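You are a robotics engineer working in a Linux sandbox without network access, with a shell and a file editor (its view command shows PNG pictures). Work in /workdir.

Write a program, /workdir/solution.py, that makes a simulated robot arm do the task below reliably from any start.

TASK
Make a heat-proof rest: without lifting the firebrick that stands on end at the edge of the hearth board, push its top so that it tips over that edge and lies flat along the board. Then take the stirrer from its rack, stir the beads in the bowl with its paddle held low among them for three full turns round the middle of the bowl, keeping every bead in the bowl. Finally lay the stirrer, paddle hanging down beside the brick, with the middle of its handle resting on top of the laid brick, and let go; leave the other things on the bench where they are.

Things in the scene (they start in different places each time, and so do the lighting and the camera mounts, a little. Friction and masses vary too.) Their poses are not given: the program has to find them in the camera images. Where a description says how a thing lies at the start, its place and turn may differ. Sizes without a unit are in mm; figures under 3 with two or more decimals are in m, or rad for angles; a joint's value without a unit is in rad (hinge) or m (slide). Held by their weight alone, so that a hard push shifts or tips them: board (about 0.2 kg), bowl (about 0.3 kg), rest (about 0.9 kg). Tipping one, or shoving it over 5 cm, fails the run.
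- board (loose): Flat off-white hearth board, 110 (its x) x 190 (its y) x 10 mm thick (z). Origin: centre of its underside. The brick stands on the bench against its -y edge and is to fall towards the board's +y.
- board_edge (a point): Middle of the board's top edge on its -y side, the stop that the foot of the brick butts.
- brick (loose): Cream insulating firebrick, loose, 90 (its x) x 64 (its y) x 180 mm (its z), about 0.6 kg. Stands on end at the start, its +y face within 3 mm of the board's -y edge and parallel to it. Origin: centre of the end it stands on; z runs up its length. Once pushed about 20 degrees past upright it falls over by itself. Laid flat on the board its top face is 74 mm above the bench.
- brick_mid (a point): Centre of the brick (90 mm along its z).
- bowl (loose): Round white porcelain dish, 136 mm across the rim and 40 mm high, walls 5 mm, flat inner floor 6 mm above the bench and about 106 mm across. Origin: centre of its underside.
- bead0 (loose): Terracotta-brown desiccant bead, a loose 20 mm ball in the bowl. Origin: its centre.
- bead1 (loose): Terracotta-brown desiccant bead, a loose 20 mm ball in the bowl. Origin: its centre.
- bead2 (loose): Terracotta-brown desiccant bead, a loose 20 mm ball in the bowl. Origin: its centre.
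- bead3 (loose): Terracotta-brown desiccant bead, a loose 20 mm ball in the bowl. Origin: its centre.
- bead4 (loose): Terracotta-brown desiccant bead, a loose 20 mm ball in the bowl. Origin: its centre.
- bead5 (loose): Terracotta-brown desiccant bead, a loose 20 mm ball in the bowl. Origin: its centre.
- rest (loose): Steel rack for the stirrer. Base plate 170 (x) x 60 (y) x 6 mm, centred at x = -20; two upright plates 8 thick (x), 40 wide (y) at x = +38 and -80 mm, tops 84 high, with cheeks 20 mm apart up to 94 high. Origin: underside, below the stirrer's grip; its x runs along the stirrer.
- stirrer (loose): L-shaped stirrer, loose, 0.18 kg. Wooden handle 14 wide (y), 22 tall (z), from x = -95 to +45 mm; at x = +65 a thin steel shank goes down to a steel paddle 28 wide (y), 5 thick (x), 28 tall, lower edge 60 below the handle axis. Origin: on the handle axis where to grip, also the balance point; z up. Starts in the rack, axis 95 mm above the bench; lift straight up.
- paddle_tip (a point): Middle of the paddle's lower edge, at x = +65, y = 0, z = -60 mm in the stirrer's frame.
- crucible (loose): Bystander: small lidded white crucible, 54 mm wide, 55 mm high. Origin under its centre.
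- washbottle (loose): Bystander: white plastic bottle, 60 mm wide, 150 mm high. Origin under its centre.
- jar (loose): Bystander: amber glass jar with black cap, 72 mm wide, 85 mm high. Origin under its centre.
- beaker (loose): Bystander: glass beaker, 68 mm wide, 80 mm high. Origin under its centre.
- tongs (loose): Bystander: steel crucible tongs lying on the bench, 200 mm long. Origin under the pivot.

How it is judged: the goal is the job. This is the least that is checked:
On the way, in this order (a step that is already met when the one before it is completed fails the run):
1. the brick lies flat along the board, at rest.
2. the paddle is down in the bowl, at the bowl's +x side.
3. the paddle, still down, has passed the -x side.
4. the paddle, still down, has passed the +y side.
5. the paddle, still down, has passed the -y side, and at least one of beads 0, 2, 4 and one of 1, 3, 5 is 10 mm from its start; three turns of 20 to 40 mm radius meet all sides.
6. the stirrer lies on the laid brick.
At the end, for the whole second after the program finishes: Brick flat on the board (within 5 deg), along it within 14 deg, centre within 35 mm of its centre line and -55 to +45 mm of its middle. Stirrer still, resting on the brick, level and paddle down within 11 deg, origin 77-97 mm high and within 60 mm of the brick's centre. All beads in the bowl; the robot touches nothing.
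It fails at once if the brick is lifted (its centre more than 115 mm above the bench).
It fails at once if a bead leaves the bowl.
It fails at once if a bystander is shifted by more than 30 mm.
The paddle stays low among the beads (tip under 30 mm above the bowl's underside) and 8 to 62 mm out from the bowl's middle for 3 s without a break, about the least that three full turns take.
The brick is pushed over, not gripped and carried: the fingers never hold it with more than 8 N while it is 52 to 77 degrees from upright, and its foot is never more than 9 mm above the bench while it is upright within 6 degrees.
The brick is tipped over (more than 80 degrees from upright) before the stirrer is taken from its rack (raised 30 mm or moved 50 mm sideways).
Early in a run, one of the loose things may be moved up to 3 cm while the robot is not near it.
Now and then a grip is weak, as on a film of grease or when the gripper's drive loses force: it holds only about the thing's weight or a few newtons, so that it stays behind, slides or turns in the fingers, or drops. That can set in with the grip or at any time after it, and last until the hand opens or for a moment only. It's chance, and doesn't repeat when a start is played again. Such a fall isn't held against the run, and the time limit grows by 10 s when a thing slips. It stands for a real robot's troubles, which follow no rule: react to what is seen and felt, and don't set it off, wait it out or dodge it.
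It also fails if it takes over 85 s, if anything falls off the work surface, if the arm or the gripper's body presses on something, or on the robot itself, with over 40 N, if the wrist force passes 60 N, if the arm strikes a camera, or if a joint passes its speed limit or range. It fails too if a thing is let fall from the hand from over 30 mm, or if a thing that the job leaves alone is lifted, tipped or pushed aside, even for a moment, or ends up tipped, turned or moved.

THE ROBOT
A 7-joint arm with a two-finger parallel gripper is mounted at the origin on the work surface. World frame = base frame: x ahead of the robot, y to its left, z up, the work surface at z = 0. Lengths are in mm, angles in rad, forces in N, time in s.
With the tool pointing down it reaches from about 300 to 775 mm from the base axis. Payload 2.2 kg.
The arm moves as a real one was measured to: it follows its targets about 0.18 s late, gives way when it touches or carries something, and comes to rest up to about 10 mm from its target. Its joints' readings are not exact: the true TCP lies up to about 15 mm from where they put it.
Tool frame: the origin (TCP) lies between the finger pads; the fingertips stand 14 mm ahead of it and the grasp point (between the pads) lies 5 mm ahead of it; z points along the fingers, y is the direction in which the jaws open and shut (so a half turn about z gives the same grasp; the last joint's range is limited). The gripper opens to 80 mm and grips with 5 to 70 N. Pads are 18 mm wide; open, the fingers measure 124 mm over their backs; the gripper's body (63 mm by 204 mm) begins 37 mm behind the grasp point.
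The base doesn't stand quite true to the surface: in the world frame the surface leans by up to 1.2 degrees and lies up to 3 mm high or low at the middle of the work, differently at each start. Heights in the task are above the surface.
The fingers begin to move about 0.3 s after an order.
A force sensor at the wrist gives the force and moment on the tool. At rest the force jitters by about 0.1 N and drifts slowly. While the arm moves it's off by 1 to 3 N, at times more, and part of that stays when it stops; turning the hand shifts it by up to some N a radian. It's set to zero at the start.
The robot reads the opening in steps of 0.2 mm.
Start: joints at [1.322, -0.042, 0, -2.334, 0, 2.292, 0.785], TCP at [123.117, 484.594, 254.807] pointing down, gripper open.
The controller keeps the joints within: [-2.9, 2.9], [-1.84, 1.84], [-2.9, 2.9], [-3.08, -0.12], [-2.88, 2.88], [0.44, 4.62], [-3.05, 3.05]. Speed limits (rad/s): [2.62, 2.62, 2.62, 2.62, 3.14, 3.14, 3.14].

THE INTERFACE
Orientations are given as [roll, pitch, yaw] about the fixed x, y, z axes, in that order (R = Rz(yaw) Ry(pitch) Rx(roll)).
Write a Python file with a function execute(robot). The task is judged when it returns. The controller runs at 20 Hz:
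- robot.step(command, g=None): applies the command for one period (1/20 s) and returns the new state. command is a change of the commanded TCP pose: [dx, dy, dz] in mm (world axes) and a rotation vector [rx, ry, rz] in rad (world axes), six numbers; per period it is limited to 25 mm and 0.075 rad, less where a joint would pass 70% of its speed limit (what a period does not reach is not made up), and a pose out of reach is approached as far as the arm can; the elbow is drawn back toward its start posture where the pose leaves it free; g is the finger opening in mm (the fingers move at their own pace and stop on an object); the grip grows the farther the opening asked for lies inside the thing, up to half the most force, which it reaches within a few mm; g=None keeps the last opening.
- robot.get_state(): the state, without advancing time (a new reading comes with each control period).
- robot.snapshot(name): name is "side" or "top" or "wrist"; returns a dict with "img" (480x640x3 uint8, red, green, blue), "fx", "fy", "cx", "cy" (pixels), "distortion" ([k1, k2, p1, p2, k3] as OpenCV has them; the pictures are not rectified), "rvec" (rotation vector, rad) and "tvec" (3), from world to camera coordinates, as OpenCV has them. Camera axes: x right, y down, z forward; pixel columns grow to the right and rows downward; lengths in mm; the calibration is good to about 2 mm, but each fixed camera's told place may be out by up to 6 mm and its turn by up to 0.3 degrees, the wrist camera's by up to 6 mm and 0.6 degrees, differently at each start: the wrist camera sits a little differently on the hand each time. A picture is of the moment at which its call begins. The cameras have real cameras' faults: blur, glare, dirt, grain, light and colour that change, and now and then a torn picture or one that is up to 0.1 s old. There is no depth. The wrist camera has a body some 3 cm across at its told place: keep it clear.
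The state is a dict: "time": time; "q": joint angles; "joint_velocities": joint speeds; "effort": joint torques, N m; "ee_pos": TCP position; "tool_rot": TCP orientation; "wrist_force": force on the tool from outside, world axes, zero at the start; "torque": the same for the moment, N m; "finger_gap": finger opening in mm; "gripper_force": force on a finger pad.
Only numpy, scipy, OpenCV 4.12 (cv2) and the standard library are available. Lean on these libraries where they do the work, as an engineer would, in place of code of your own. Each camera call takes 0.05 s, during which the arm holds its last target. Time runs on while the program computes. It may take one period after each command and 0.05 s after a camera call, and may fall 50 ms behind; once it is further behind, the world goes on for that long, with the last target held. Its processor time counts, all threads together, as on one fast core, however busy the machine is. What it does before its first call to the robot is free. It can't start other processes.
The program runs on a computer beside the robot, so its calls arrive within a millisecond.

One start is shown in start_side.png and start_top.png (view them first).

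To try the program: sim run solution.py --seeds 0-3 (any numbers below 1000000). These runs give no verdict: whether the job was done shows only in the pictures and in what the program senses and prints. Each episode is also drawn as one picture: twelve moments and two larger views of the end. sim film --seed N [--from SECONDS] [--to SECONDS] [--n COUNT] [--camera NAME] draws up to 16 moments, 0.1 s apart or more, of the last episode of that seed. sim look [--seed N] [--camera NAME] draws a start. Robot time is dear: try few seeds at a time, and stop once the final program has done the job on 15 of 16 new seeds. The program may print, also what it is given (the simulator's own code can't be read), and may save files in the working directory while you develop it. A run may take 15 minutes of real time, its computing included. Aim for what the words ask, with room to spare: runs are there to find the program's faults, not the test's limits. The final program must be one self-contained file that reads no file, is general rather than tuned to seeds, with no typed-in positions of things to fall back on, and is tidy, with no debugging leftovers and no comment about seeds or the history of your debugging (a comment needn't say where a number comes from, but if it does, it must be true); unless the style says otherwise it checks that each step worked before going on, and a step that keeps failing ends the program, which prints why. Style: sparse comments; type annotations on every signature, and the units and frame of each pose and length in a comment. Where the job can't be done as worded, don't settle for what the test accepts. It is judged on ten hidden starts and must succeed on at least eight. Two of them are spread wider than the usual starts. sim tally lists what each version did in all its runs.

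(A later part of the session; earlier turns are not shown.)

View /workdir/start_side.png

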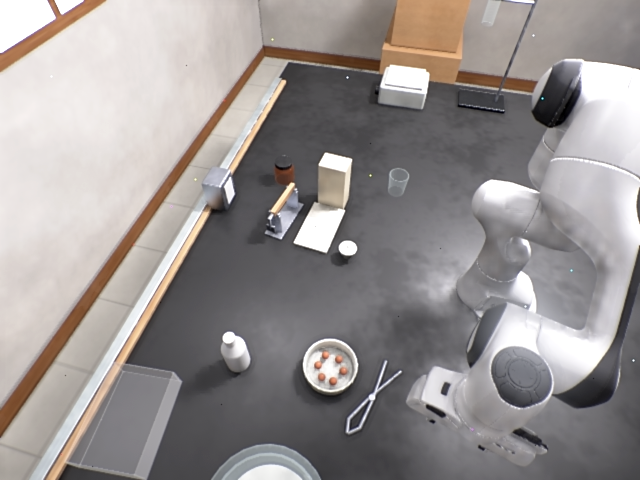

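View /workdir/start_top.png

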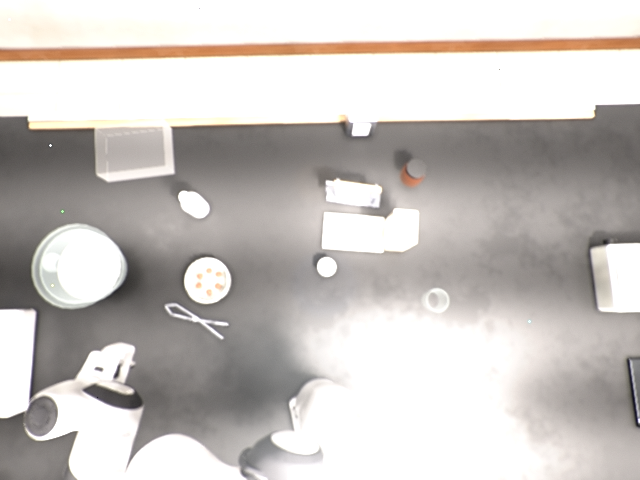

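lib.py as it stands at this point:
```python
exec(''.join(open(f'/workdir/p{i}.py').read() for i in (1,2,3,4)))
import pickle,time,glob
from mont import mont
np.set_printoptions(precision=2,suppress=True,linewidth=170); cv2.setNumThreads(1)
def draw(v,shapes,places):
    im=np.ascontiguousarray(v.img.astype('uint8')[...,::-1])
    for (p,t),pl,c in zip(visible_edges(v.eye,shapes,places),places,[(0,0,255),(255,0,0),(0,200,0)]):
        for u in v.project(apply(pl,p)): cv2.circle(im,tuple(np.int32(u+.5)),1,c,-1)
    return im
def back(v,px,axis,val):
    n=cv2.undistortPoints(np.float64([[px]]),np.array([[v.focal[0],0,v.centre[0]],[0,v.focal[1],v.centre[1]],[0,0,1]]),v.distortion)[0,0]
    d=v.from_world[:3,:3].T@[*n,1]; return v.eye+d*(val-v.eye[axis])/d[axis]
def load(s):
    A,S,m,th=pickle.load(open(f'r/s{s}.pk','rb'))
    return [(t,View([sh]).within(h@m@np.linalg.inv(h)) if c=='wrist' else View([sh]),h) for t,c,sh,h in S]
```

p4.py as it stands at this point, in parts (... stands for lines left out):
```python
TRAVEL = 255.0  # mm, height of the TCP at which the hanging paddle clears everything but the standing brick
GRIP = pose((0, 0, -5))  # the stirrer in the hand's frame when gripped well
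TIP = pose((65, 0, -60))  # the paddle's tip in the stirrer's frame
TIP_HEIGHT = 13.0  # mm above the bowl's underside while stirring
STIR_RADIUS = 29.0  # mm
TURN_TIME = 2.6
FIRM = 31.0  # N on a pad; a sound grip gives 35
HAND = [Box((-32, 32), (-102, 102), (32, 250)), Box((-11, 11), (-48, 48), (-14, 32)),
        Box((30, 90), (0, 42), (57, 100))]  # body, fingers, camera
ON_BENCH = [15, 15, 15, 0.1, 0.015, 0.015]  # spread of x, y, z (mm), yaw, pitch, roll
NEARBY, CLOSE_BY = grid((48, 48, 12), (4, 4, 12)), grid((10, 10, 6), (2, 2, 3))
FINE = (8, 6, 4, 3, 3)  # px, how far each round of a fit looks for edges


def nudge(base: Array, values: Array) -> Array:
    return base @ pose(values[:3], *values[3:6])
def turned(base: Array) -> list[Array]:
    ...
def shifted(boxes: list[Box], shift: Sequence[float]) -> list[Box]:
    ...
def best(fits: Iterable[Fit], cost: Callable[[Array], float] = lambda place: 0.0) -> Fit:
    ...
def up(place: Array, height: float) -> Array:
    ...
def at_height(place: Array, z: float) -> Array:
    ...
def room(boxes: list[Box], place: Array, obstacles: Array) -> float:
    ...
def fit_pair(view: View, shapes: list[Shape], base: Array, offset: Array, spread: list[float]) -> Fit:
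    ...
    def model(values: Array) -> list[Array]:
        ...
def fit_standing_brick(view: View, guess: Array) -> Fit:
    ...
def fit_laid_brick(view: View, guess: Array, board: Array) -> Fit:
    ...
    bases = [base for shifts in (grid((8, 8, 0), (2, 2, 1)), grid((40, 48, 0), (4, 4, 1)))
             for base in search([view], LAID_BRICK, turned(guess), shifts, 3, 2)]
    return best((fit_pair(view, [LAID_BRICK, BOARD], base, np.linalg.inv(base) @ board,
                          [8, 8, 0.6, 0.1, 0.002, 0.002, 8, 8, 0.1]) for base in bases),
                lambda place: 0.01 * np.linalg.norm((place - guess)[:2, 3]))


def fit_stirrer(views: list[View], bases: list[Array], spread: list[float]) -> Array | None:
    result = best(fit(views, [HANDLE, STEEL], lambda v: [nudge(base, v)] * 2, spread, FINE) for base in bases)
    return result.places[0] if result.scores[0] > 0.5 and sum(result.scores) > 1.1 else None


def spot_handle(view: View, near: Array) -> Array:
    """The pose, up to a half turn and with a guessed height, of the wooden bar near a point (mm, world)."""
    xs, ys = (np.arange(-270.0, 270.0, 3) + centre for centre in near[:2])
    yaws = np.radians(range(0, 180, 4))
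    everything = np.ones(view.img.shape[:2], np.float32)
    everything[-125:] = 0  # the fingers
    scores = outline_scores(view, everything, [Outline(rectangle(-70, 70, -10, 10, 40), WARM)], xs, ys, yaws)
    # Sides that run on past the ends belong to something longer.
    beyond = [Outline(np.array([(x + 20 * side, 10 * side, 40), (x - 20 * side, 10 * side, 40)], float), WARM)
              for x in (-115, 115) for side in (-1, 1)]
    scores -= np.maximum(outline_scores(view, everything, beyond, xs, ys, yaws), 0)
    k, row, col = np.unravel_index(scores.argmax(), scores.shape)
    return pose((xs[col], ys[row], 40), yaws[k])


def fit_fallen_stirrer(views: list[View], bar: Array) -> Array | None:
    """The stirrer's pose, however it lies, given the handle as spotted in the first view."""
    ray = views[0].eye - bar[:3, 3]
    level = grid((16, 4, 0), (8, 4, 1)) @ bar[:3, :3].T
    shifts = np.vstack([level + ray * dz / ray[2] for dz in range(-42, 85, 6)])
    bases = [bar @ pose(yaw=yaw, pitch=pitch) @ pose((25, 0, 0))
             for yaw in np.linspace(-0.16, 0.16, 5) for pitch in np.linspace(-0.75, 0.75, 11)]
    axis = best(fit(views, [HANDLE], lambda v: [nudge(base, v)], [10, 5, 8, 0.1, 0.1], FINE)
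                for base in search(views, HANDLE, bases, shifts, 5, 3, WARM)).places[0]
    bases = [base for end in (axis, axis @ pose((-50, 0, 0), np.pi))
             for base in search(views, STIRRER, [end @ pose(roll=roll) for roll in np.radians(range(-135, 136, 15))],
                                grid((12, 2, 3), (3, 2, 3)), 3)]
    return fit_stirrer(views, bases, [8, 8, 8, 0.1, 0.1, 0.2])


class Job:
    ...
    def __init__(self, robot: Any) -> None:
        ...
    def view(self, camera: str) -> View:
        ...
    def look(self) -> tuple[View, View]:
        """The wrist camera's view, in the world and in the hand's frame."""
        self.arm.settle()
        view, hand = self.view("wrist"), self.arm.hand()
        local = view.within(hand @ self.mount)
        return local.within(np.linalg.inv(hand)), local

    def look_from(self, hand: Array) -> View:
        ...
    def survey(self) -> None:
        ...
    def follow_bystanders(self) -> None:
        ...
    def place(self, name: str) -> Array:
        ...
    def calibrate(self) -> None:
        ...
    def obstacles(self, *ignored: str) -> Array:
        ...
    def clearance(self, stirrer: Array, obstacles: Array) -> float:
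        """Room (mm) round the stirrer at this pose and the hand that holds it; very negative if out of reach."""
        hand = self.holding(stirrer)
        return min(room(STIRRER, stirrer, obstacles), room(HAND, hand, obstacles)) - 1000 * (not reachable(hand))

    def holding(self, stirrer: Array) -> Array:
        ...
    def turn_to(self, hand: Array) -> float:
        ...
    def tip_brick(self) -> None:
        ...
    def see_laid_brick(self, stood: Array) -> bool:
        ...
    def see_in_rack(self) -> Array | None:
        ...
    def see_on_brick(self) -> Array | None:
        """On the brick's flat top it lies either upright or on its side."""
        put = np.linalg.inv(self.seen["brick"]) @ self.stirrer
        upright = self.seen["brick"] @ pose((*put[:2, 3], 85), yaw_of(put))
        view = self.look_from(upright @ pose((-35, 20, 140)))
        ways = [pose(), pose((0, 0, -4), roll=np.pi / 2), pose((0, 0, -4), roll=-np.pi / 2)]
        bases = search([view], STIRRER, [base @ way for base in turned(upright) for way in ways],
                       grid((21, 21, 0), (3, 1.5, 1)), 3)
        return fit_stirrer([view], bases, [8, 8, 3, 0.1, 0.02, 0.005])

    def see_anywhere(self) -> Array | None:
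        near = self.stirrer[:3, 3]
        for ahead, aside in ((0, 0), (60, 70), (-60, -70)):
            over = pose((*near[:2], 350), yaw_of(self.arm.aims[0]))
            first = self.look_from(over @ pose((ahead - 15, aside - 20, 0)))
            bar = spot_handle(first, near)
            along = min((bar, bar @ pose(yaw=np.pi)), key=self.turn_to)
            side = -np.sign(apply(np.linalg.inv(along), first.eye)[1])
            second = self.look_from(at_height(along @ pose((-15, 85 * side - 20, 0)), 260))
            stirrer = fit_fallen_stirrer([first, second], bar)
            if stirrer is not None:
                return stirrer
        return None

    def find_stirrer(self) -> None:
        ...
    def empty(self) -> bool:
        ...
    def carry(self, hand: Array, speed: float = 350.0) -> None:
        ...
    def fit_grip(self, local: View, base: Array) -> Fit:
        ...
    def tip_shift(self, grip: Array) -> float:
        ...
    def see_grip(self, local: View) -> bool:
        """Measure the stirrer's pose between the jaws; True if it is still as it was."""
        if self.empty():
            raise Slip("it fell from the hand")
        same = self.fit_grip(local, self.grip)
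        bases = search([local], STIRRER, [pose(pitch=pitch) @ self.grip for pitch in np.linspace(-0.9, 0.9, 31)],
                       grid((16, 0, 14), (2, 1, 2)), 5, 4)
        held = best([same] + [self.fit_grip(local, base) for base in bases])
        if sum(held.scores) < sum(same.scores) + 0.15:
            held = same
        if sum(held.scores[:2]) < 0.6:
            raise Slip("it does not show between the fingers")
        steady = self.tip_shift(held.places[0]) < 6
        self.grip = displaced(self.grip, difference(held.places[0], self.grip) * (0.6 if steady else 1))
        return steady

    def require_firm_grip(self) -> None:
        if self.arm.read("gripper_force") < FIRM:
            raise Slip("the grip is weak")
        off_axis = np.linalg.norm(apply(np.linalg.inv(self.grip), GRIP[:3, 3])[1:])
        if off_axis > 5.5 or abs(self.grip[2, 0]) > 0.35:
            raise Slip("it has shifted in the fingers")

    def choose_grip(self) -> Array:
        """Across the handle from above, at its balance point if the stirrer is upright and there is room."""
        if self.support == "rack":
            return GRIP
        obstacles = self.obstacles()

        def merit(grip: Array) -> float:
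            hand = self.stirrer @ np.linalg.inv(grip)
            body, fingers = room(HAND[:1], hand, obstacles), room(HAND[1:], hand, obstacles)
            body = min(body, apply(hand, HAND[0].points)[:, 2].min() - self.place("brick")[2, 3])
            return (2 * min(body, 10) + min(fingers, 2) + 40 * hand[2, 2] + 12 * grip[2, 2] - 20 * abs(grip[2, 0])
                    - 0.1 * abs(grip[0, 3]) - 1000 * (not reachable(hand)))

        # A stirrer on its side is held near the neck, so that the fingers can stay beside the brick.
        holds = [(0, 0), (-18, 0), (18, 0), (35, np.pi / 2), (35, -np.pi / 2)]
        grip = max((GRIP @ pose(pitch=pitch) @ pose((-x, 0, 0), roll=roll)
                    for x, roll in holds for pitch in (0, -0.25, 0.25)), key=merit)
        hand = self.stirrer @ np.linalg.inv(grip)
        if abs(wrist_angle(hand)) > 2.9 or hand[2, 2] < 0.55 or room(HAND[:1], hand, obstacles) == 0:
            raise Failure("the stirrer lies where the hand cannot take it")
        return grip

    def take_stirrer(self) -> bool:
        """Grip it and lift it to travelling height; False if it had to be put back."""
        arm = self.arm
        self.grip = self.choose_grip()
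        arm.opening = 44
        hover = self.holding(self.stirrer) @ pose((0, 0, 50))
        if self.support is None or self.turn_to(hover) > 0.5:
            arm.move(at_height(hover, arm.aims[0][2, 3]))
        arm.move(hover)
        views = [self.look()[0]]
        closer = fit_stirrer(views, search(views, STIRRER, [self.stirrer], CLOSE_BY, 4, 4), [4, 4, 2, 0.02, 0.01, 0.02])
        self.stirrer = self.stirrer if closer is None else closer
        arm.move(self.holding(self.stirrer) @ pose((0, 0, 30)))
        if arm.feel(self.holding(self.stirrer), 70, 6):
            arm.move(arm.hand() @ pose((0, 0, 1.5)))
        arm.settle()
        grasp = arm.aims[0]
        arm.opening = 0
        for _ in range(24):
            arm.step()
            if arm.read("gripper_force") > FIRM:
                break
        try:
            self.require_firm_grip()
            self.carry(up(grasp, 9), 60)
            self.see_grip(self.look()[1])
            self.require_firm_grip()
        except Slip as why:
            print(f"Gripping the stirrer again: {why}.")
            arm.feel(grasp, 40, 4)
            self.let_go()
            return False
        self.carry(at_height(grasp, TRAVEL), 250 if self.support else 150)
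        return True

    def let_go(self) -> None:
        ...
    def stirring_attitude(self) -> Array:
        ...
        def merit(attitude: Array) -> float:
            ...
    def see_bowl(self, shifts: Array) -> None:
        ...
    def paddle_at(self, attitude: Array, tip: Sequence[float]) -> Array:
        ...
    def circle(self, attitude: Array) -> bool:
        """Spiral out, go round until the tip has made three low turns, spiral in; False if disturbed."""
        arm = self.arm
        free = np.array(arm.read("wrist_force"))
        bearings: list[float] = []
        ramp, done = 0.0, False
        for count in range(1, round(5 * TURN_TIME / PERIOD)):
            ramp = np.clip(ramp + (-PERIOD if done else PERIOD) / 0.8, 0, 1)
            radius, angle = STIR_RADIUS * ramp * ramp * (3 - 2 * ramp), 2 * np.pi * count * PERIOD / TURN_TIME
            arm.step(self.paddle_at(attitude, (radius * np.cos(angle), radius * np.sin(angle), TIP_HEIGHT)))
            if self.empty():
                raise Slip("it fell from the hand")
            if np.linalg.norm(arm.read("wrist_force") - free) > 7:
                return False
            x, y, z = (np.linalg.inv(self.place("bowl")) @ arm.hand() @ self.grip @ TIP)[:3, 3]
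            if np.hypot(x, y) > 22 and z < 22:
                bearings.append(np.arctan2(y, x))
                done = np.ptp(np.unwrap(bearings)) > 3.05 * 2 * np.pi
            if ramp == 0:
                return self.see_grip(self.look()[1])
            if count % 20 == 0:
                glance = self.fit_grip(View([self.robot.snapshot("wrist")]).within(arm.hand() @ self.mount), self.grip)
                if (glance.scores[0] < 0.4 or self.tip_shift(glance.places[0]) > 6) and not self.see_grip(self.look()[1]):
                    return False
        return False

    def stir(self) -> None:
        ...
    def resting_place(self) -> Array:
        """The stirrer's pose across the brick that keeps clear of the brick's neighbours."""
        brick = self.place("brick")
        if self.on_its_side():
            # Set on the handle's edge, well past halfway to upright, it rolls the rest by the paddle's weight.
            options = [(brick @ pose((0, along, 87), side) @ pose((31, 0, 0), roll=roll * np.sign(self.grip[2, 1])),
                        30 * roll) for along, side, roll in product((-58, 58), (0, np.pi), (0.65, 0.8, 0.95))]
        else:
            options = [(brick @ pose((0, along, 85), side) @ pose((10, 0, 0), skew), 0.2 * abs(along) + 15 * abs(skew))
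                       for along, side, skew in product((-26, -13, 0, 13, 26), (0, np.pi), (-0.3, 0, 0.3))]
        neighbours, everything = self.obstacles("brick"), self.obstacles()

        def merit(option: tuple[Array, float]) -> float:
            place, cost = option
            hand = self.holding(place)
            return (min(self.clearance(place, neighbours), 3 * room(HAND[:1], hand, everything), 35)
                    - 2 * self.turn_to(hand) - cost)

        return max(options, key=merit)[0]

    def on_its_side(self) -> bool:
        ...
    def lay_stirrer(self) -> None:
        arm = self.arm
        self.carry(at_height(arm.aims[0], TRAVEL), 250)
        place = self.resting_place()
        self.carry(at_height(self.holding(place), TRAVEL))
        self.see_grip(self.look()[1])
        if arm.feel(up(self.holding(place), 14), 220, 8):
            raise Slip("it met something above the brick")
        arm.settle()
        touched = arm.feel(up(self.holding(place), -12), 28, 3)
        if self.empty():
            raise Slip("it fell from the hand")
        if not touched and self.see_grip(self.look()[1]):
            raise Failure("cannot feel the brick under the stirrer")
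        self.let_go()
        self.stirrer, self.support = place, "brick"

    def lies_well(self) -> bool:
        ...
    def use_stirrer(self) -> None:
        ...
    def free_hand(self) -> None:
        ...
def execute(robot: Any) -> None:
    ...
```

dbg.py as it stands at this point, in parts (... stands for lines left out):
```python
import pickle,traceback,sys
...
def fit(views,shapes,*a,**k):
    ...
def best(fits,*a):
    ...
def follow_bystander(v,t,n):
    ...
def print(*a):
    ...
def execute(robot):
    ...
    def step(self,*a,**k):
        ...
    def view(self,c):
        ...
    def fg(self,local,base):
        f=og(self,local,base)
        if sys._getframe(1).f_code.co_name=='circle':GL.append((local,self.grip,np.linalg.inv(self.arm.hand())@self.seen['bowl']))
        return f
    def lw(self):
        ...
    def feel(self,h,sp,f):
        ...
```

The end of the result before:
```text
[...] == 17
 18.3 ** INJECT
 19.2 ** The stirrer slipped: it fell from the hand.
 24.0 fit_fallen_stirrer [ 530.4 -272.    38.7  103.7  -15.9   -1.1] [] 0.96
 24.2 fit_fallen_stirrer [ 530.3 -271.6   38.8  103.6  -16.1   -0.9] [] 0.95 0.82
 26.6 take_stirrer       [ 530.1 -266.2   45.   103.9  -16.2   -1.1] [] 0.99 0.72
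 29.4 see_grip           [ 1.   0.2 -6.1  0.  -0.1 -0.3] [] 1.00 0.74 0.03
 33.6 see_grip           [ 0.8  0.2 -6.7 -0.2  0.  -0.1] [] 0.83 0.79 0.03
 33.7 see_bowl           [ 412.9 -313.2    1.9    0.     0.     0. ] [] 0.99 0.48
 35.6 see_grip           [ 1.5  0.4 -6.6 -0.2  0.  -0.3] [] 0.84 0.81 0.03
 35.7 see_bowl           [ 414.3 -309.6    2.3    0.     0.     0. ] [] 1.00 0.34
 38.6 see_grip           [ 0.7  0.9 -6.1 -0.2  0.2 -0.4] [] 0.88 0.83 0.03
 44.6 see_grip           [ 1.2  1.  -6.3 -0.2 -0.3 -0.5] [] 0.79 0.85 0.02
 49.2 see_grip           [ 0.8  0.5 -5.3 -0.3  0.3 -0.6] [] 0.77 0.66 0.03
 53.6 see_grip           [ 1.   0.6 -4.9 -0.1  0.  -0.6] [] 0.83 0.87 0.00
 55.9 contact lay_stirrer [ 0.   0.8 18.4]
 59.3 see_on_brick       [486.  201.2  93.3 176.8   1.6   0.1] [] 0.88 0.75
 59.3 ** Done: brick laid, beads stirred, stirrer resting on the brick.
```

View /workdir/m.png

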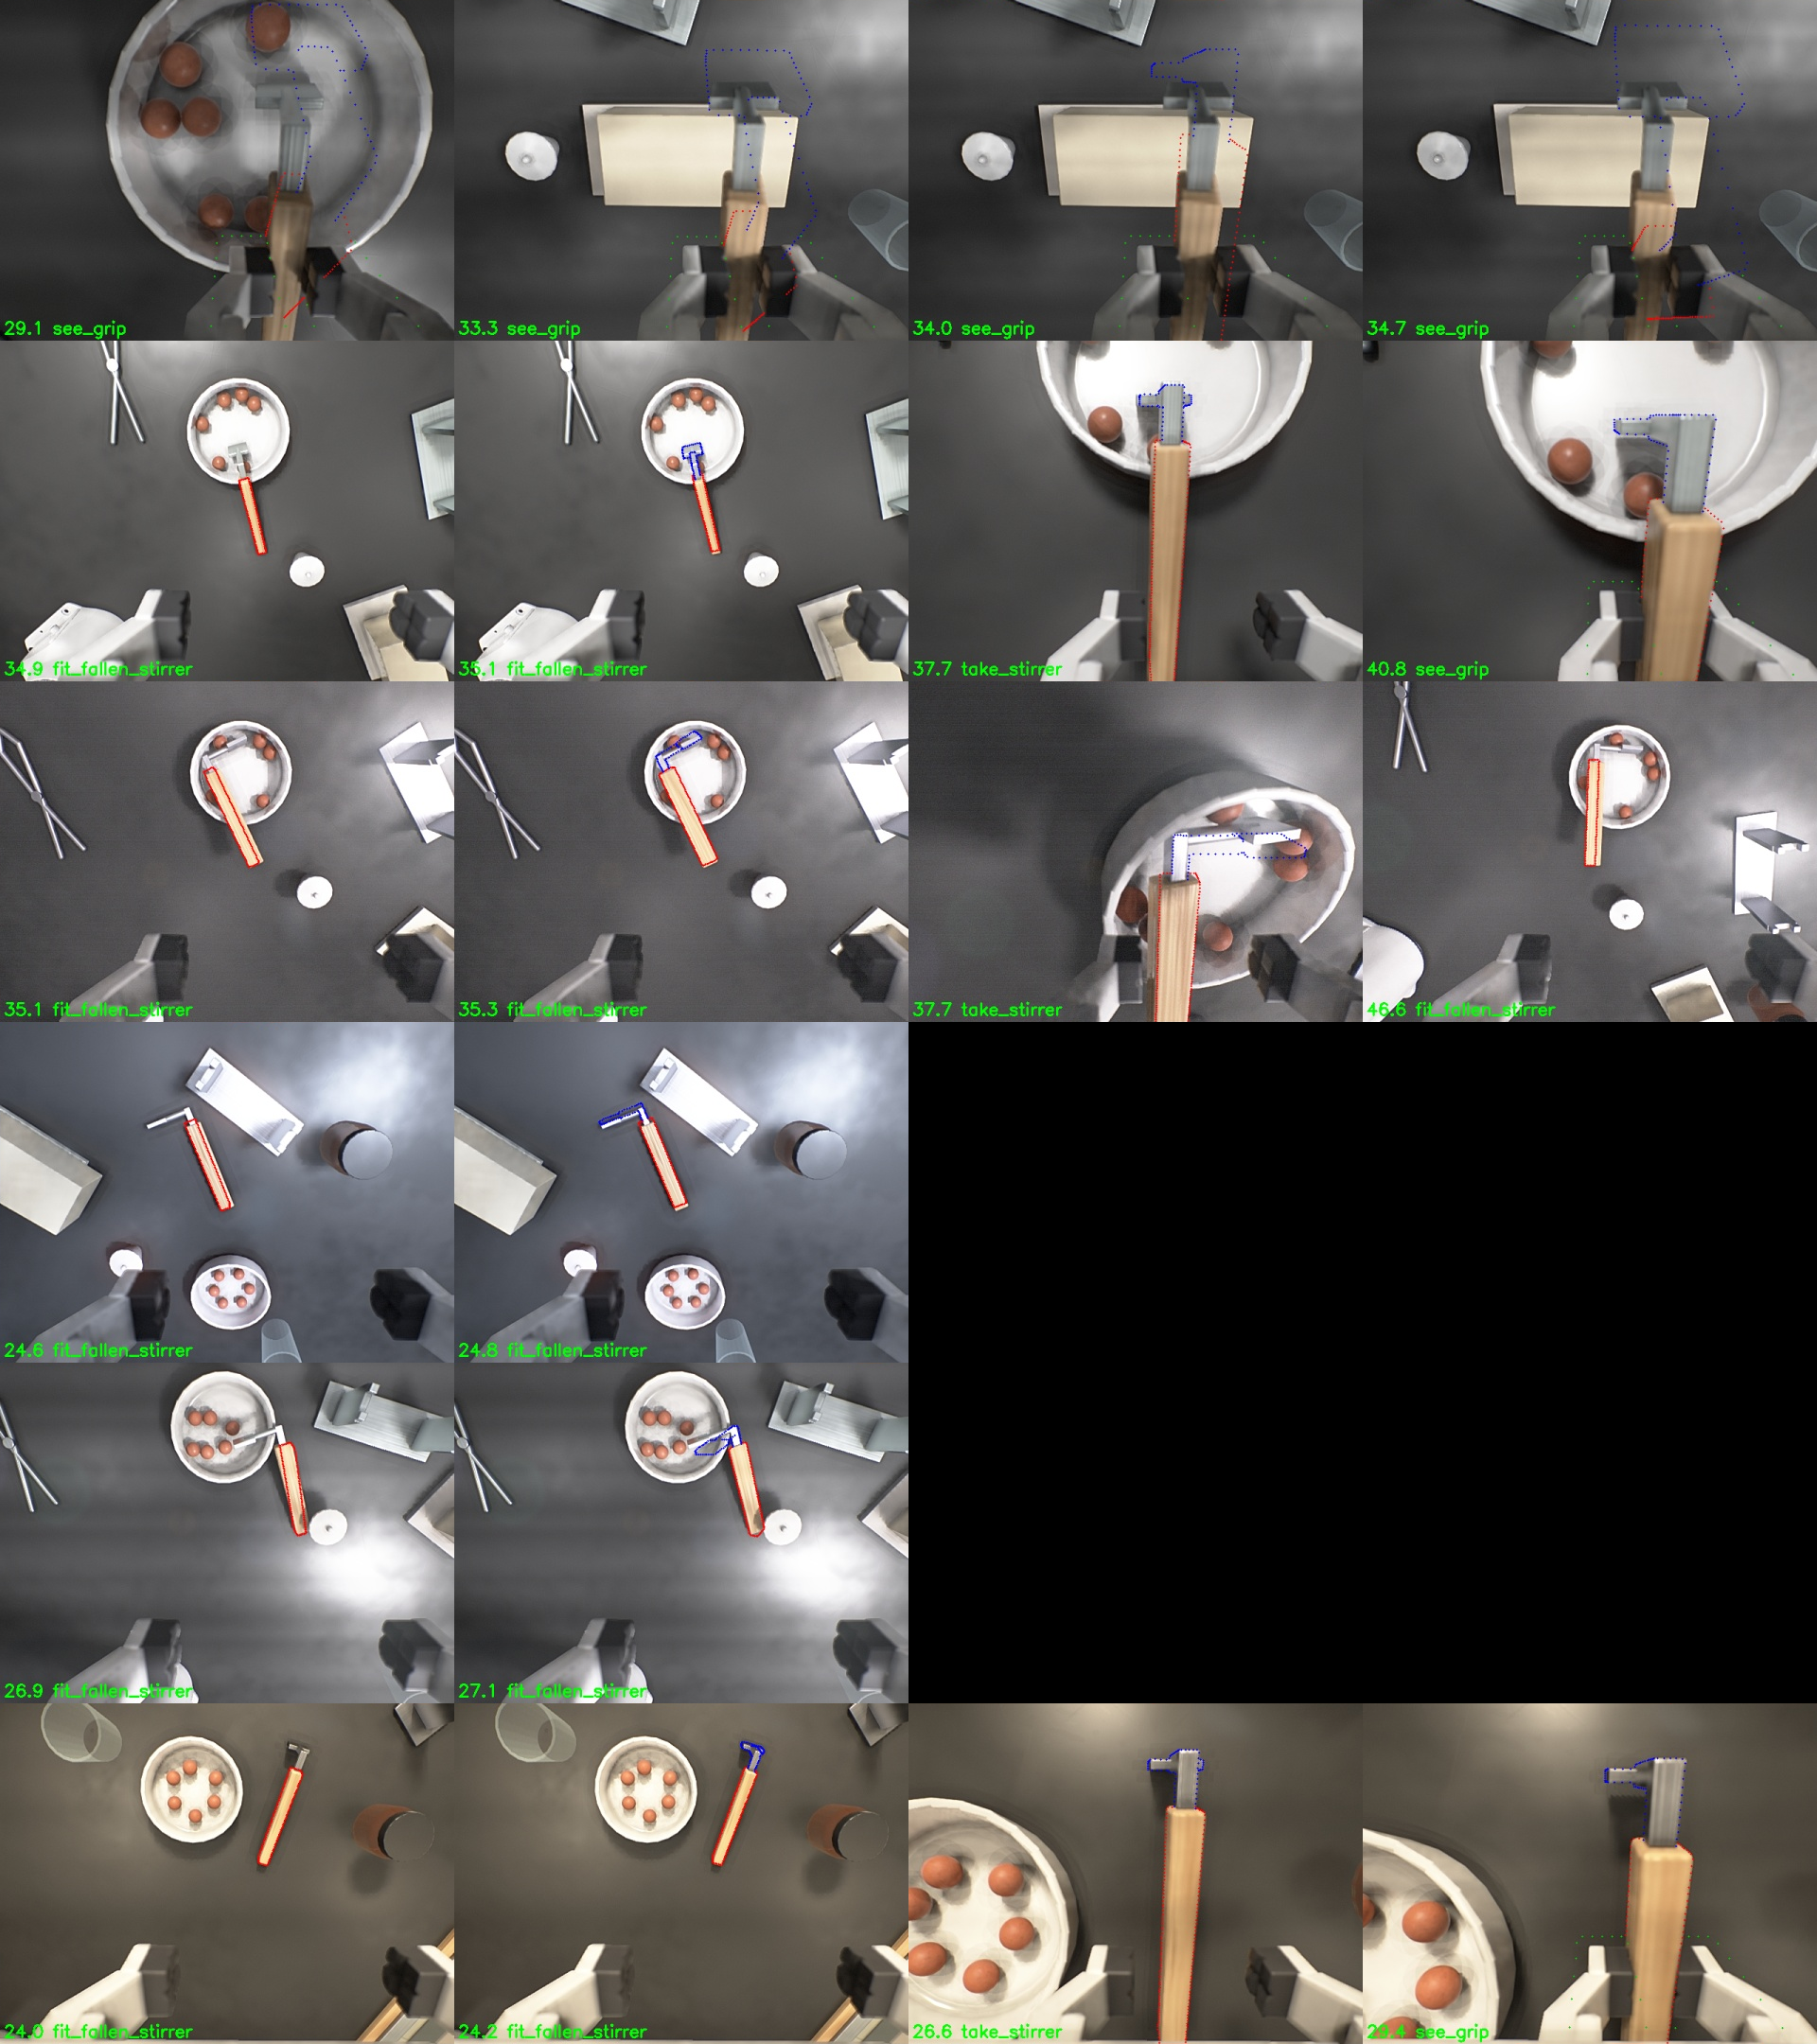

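```bash
cd /workdir; python3 - <<'E'
def sub(s,a,b):
    assert a in s,a
    return s.replace(a,b)
s=open('p4.py').read()
a=s.index("def fit_fallen_stirrer");b=s.index("class Job")
s=s[:a]+'''def along_sight(view: View, place: Array, heights: range, extent: Sequence[float], step: Sequence[float]) -> Array:
    """Shifts (mm, world) along the line of sight, each combined with a grid in the pose's own axes."""
    ray = view.eye - place[:3, 3]
    return np.vstack([grid(extent, step) @ place[:3, :3].T + ray * dz / ray[2] for dz in heights])


def fit_fallen_stirrer(far: View, near: View, bar: Array) -> Array | None:
    """The stirrer's pose, however it lies, given its handle as spotted in the far view."""
    bases = [bar @ pose(yaw=yaw, pitch=pitch) @ pose((25, 0, 0))
             for yaw in np.linspace(-0.16, 0.16, 5) for pitch in np.linspace(-0.75, 0.75, 11)]
    bases = search([far, near], HANDLE, bases, along_sight(far, bar, range(-48, 85, 6), (16, 4, 0), (8, 4, 1)), 5, 3, WARM)
    axis = best(fit([far, near], [HANDLE], lambda v: [nudge(base, v)], [10, 5, 8, 0.1, 0.1], FINE)
                for base in bases).places[0]
    # Play in the joints shifts one view against the other: the near one measures, the far one only votes.
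    shifts = along_sight(near, axis @ pose((-25, 0, 0)), range(-24, 25, 6), (9, 4, 0), (3, 2, 1))
    ways = [pose(pitch=pitch, roll=roll) for pitch in (-0.12, 0, 0.12) for roll in np.radians(range(-120, 121, 15))]
    bases = [base for end in (axis, axis @ pose((-50, 0, 0), np.pi))
             for base in search([near], STIRRER, [end @ way for way in ways], shifts, 3, 6)]

    def doubt(place: Array) -> float:
        base = search([far], STIRRER, [place], grid((10, 10, 0), (2, 2, 1)), 2, 1)[0]
        return -sum(fit([far], [HANDLE, STEEL], lambda v: [pose(v) @ base] * 2, [4, 4, 1], (3, 3)).scores)

    return fit_stirrer([near], bases, [8, 8, 8, 0.1, 0.1, 0.2], doubt)


'''+s[b:]
s=sub(s,"def fit_stirrer(views: list[View], bases: list[Array], spread: list[float]) -> Array | None:\n    result = best(fit(views, [HANDLE, STEEL], lambda v: [nudge(base, v)] * 2, spread, FINE) for base in bases)",
"def fit_stirrer(views: list[View], bases: list[Array], spread: list[float],\n                cost: Callable[[Array], float] = lambda place: 0.0) -> Array | None:\n    result = best((fit(views, [HANDLE, STEEL], lambda v: [nudge(base, v)] * 2, spread, FINE) for base in bases), cost)")
s=sub(s,"fit_fallen_stirrer([first, second], bar)","fit_fallen_stirrer(first, second, bar)")
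s=sub(s,"pose((-15, 85 * side - 20, 0)), 260)","pose((-15, 75 * side - 20, 0)), 230)")
s=sub(s,"grid((16, 0, 14), (2, 1, 2)), 5, 4)","grid((16, 0, 16), (2, 1, 2)) - (0, 0, 8), 5, 4)")
a=s.index("    def choose_grip");b=s.index("        arm.settle()\n        grasp =")
s=s[:a]+'''    def choose_grip(self) -> tuple[Array, float]:
        """A grip across the handle from above, and the roll (rad) that the closing jaws will take out."""
        if self.support and self.stirrer[2, 2] > 0.9:
            return GRIP, 0.0
        obstacles, bench = self.obstacles(), self.seen["brick"][2, 3]

        def merit(option: tuple[Array, float]) -> float:
            grip, twist = option
            hand = self.stirrer @ pose(roll=twist) @ np.linalg.inv(grip)
            body = min(room(BODY, hand, obstacles), apply(hand, BODY[0].points)[:, 2].min() - bench)
            if body < 3 or hand[2, 2] < 0.6 or not reachable(hand):
                return -np.inf
            return (2 * min(body, 15) + 2 * min(room(OPEN_JAWS, hand, obstacles), 6) + 20 * hand[2, 2]
                    + 12 * grip[2, 2] - 20 * abs(grip[2, 0]) - 25 * abs(twist) - 0.1 * abs(grip[0, 3]))

        # On its side it is held well off its balance point, so that the fingers can stay beside the brick.
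        holds = [(0, 0), (-18, 0), (18, 0), *product((35, -60), (np.pi / 2, -np.pi / 2))]
        option = max(((GRIP @ pose(pitch=pitch) @ pose((-x, 0, 0), roll=roll), twist)
                      for x, roll in holds for pitch, twist in product((0, -0.28, 0.28), repeat=2)), key=merit)
        if merit(option) == -np.inf:
            raise Failure("the stirrer lies where the hand cannot take it")
        return option

    def take_stirrer(self) -> bool:
        """Grip it and lift it to travelling height; False if it had to be put back."""
        arm = self.arm
        self.grip, twist = self.choose_grip()
        hand = pose(roll=twist) @ np.linalg.inv(self.grip)  # in the stirrer's frame
        arm.opening = 42
        hover = self.stirrer @ hand @ pose((0, 0, 50))
        if self.support is None or self.turn_to(hover) > 0.5:
            arm.move(at_height(hover, arm.aims[0][2, 3]))
        arm.move(hover)
        views = [self.look()[0]]
        bases = search(views, STIRRER, [self.stirrer], grid((10, 10, 3), (2, 2, 3)), 4, 4)
        closer = fit_stirrer(views, bases, [4, 4, 2, 0.02, 0.01, 0.01],
                             lambda place: 0.01 * np.linalg.norm((place - self.stirrer)[:3, 3]))
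        self.stirrer = self.stirrer if closer is None else closer
        arm.move(self.stirrer @ hand @ pose((0, 0, 30)))
        if arm.feel(self.stirrer @ hand @ pose((0, 0, 1)), 70, 5):
            arm.move(arm.hand() @ pose((0, 0, 1.5)))
'''+s[b:]
a=s.index("HAND = [");b=s.index("ON_BENCH =")
s=s[:a]+'''BODY = [Box((-32, 32), (-102, 102), (32, 250), 20), Box((30, 90), (0, 42), (57, 100))]  # hand's frame, with camera
OPEN_JAWS = [Box((-11, 11), (-48, 48), (-14, 32))]  # hand's frame
'''+s[b:]
s=s.replace("room(HAND, ","room(BODY + OPEN_JAWS, ").replace("HAND[:1]","BODY")
s=sub(s,'''            options = [(brick @ pose((0, along, 87), side) @ pose((31, 0, 0), roll=roll * np.sign(self.grip[2, 1])),''','''            across = 31 if self.grip[0, 3] < 0 else -4
            options = [(brick @ pose((0, along, 87), side) @ pose((across, 0, 0), roll=roll * np.sign(self.grip[2, 1])),''')
s=sub(s,"up(self.holding(place), 14), 220","up(self.holding(place), 18), 220");s=sub(s,"-12), 28, 3)","-12), 30, 3)")
a=s.index("            if count % 20 == 0:");b=s.index("    def stir(")
s=s[:a]+'''            if count % 20 == 0 and not self.glance():
                return False
        return False

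    def glance(self) -> bool:
        """One picture on the move: keep the circle centred on the bowl; False if the stirrer has shifted."""
        hand = self.arm.hand()
        local = View([self.robot.snapshot("wrist")]).within(hand @ self.mount)
        held = self.fit_grip(local, self.grip)
        if held.scores[0] < 0.4 or self.tip_shift(held.places[0]) > 6:
            return self.see_grip(self.look()[1])
        bowl = fit([local.within(np.linalg.inv(hand))], [BOWL, STIRRER],
                   lambda v: [nudge(self.seen["bowl"], v), hand @ self.grip], [8, 8, 3], (24, 12, 6, 3))
        if bowl.scores[0] > 0.75:
            self.seen["bowl"] = self.seen["bowl"] @ pose(bowl.values * (0.3, 0.3, 0))
        return True

'''+s[b:]
open('p4.py','w').write(s)
s=open('dbg.py').read().replace("=='circle'","=='glance'");open('dbg.py','w').write(s)
E
cat > t5.py <<'E'
from lib import *
I=[]
for s,t in ((13,34.9),(13,46.7),(14,35.1),(14,46.6),(14,58.3),(15,24.6),(16,26.9),(17,24.0)):
    V=[x for x in load(s) if x[0]<t];a,b=V[-2][1],V[-1][1];t0=time.time()
    bar=spot_handle(a,V[-2][2][:3,3]);p=fit_fallen_stirrer(a,b,bar);print(s,None if p is None else coordinates(p)*[1,1,1,57.3,57.3,57.3],time.time()-t0)
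    I.append(draw(b,[HANDLE,STEEL],[p,p]))
mont(I)
E
python3 t5.py
```

View /workdir/m.png

```text
13 [410.99 102.39  49.93  74.84 -18.39  -1.08] 1.0157856941223145
13 [409.6   93.96  46.06  75.14 -19.92  -0.8 ] 1.005887746810913
14 [ 484.09  171.41   44.67   72.07   12.58 -109.98] 1.0392138957977295
14 [486.69 165.88  44.16  70.33  12.09 -84.05] 1.0079879760742188
14 [487.38 166.63  44.78  71.15  15.71 -85.18] 1.0481045246124268
15 [ 602.04 -129.33   12.68   44.97   -0.1    97.53] 0.9981193542480469
16 [482.1    6.68  34.42  49.12 -19.94  87.5 ] 1.0143442153930664
17 [ 522.42 -275.09   20.64  103.03  -17.27   14.31] 1.006072759628296
```

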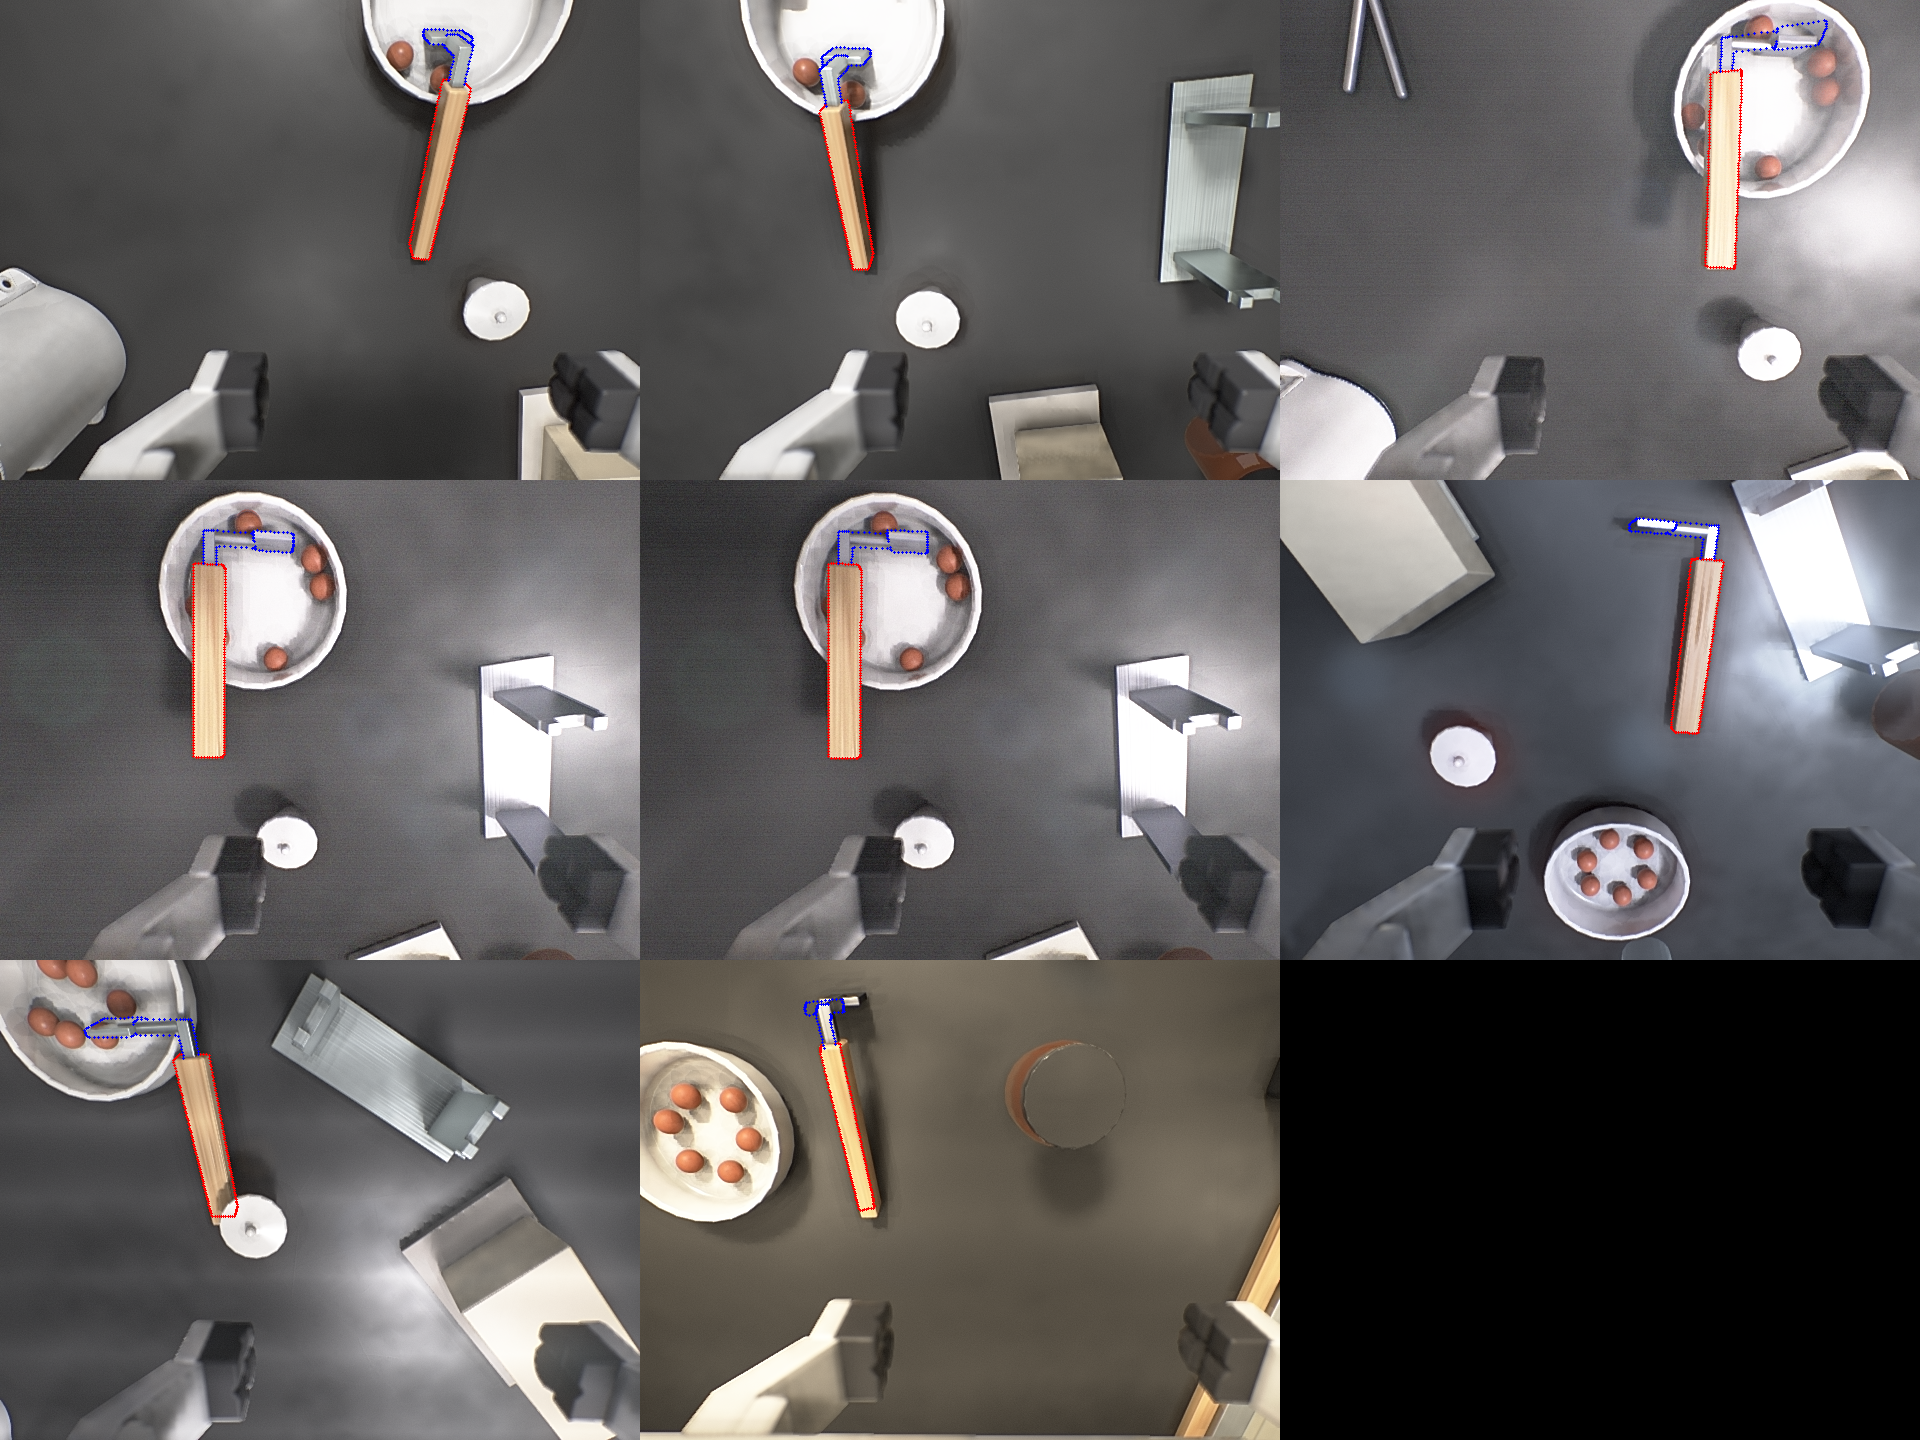

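```bash
cd /workdir; python3 - <<'E'
s=open('p4.py').read()
a=s.index("    # Play in the joints shifts");b=s.index("class Job")
s=s[:a]+'''    # Play in the joints shifts one view against the other, so they are lined up anew for each height tried.
    ways = [end @ pose(roll=roll) for end in (pose(), pose((-50, 0, 0), np.pi))
            for roll in np.radians(range(-120, 121, 10))]
    fits = []
    for shift in along_sight(near, axis @ pose((-25, 0, 0)), range(-20, 21, 5), (0, 0, 0), (1, 1, 1)):
        middle = pose(shift) @ axis
        in_far, in_near = (search([view], HANDLE, [middle], grid((12, 12, 0), (1.5, 1.5, 1)), 3, 1, WARM)[0]
                           for view in (far, near))
        views = [near, far.within(in_far @ np.linalg.inv(in_near))]
        bases = search(views, STEEL, [in_near @ way for way in ways], grid((4, 4, 0), (2, 2, 1)), 2.5)
        fits += stirrer_fits(views, bases, [8, 8, 8, 0.1, 0.1, 0.2])
    return credible(best(fits, lambda place: 0.05 * max(0, bench - 5 - (place @ TIP)[2, 3])))


'''+s[b:]
s=s.replace("near: View, bar: Array)","near: View, bar: Array, bench: float)").replace("given its handle as spotted in the far view.","from its handle as spotted and the bench's z (mm, world).")
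s=s.replace("(first, second, bar)",'(first, second, bar, self.seen["brick"][2, 3])')
a=s.index("def fit_stirrer");b=s.index("def spot_handle")
s=s[:a]+'''def stirrer_fits(views: list[View], bases: list[Array], spread: list[float]) -> list[Fit]:
    return [fit(views, [HANDLE, STEEL], lambda v: [nudge(base, v)] * 2, spread, (5, 4, 3, 3)) for base in bases]


def credible(stirrer: Fit) -> Array | None:
    return stirrer.places[0] if stirrer.scores[0] > 0.5 and sum(stirrer.scores) > 1.1 else None


'''+s[b:]
s=s.replace("return fit_stirrer([view], bases, [8, 8, 3, 0.1, 0.02, 0.005])","return credible(best(stirrer_fits([view], bases, [8, 8, 3, 0.1, 0.02, 0.005])))")
s=s.replace('''fit_stirrer(views, bases, [4, 4, 2, 0.02, 0.01, 0.01],
                             lambda place: 0.01 * np.linalg.norm((place - self.stirrer)[:3, 3]))''','''credible(best(stirrer_fits(views, bases, [4, 4, 2, 0.02, 0.01, 0.01]),
                               lambda place: 0.01 * np.linalg.norm((place - self.stirrer)[:3, 3])))''')
open('p4.py','w').write(s)
E
sed -i 's/(a,b,bar)/(a,b,bar,5)/' t5.py; python3 t5.py
```

View /workdir/m.png

```text
13 [413.97 102.59  41.71  74.79 -18.66  -0.5 ] 1.569981336593628
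13 [410.33  93.64  48.37  75.12 -19.83  -0.57] 1.5276975631713867
14 [480.14 175.13  52.4   71.63  14.28 -81.38] 1.5553269386291504
14 [484.5  167.26  36.    69.98  11.34 -84.19] 1.5113275051116943
14 [ 488.18  170.21   44.05   74.27   24.57 -127.84] 1.4944336414337158
15 [ 601.44 -129.5    14.25   44.73    0.6    94.81] 1.5250675678253174
16 [481.49   3.23  53.81  51.25 -12.    78.95] 1.4988253116607666
17 [ 531.24 -271.66   41.53  103.55  -16.17   -0.71] 1.5392796993255615
```

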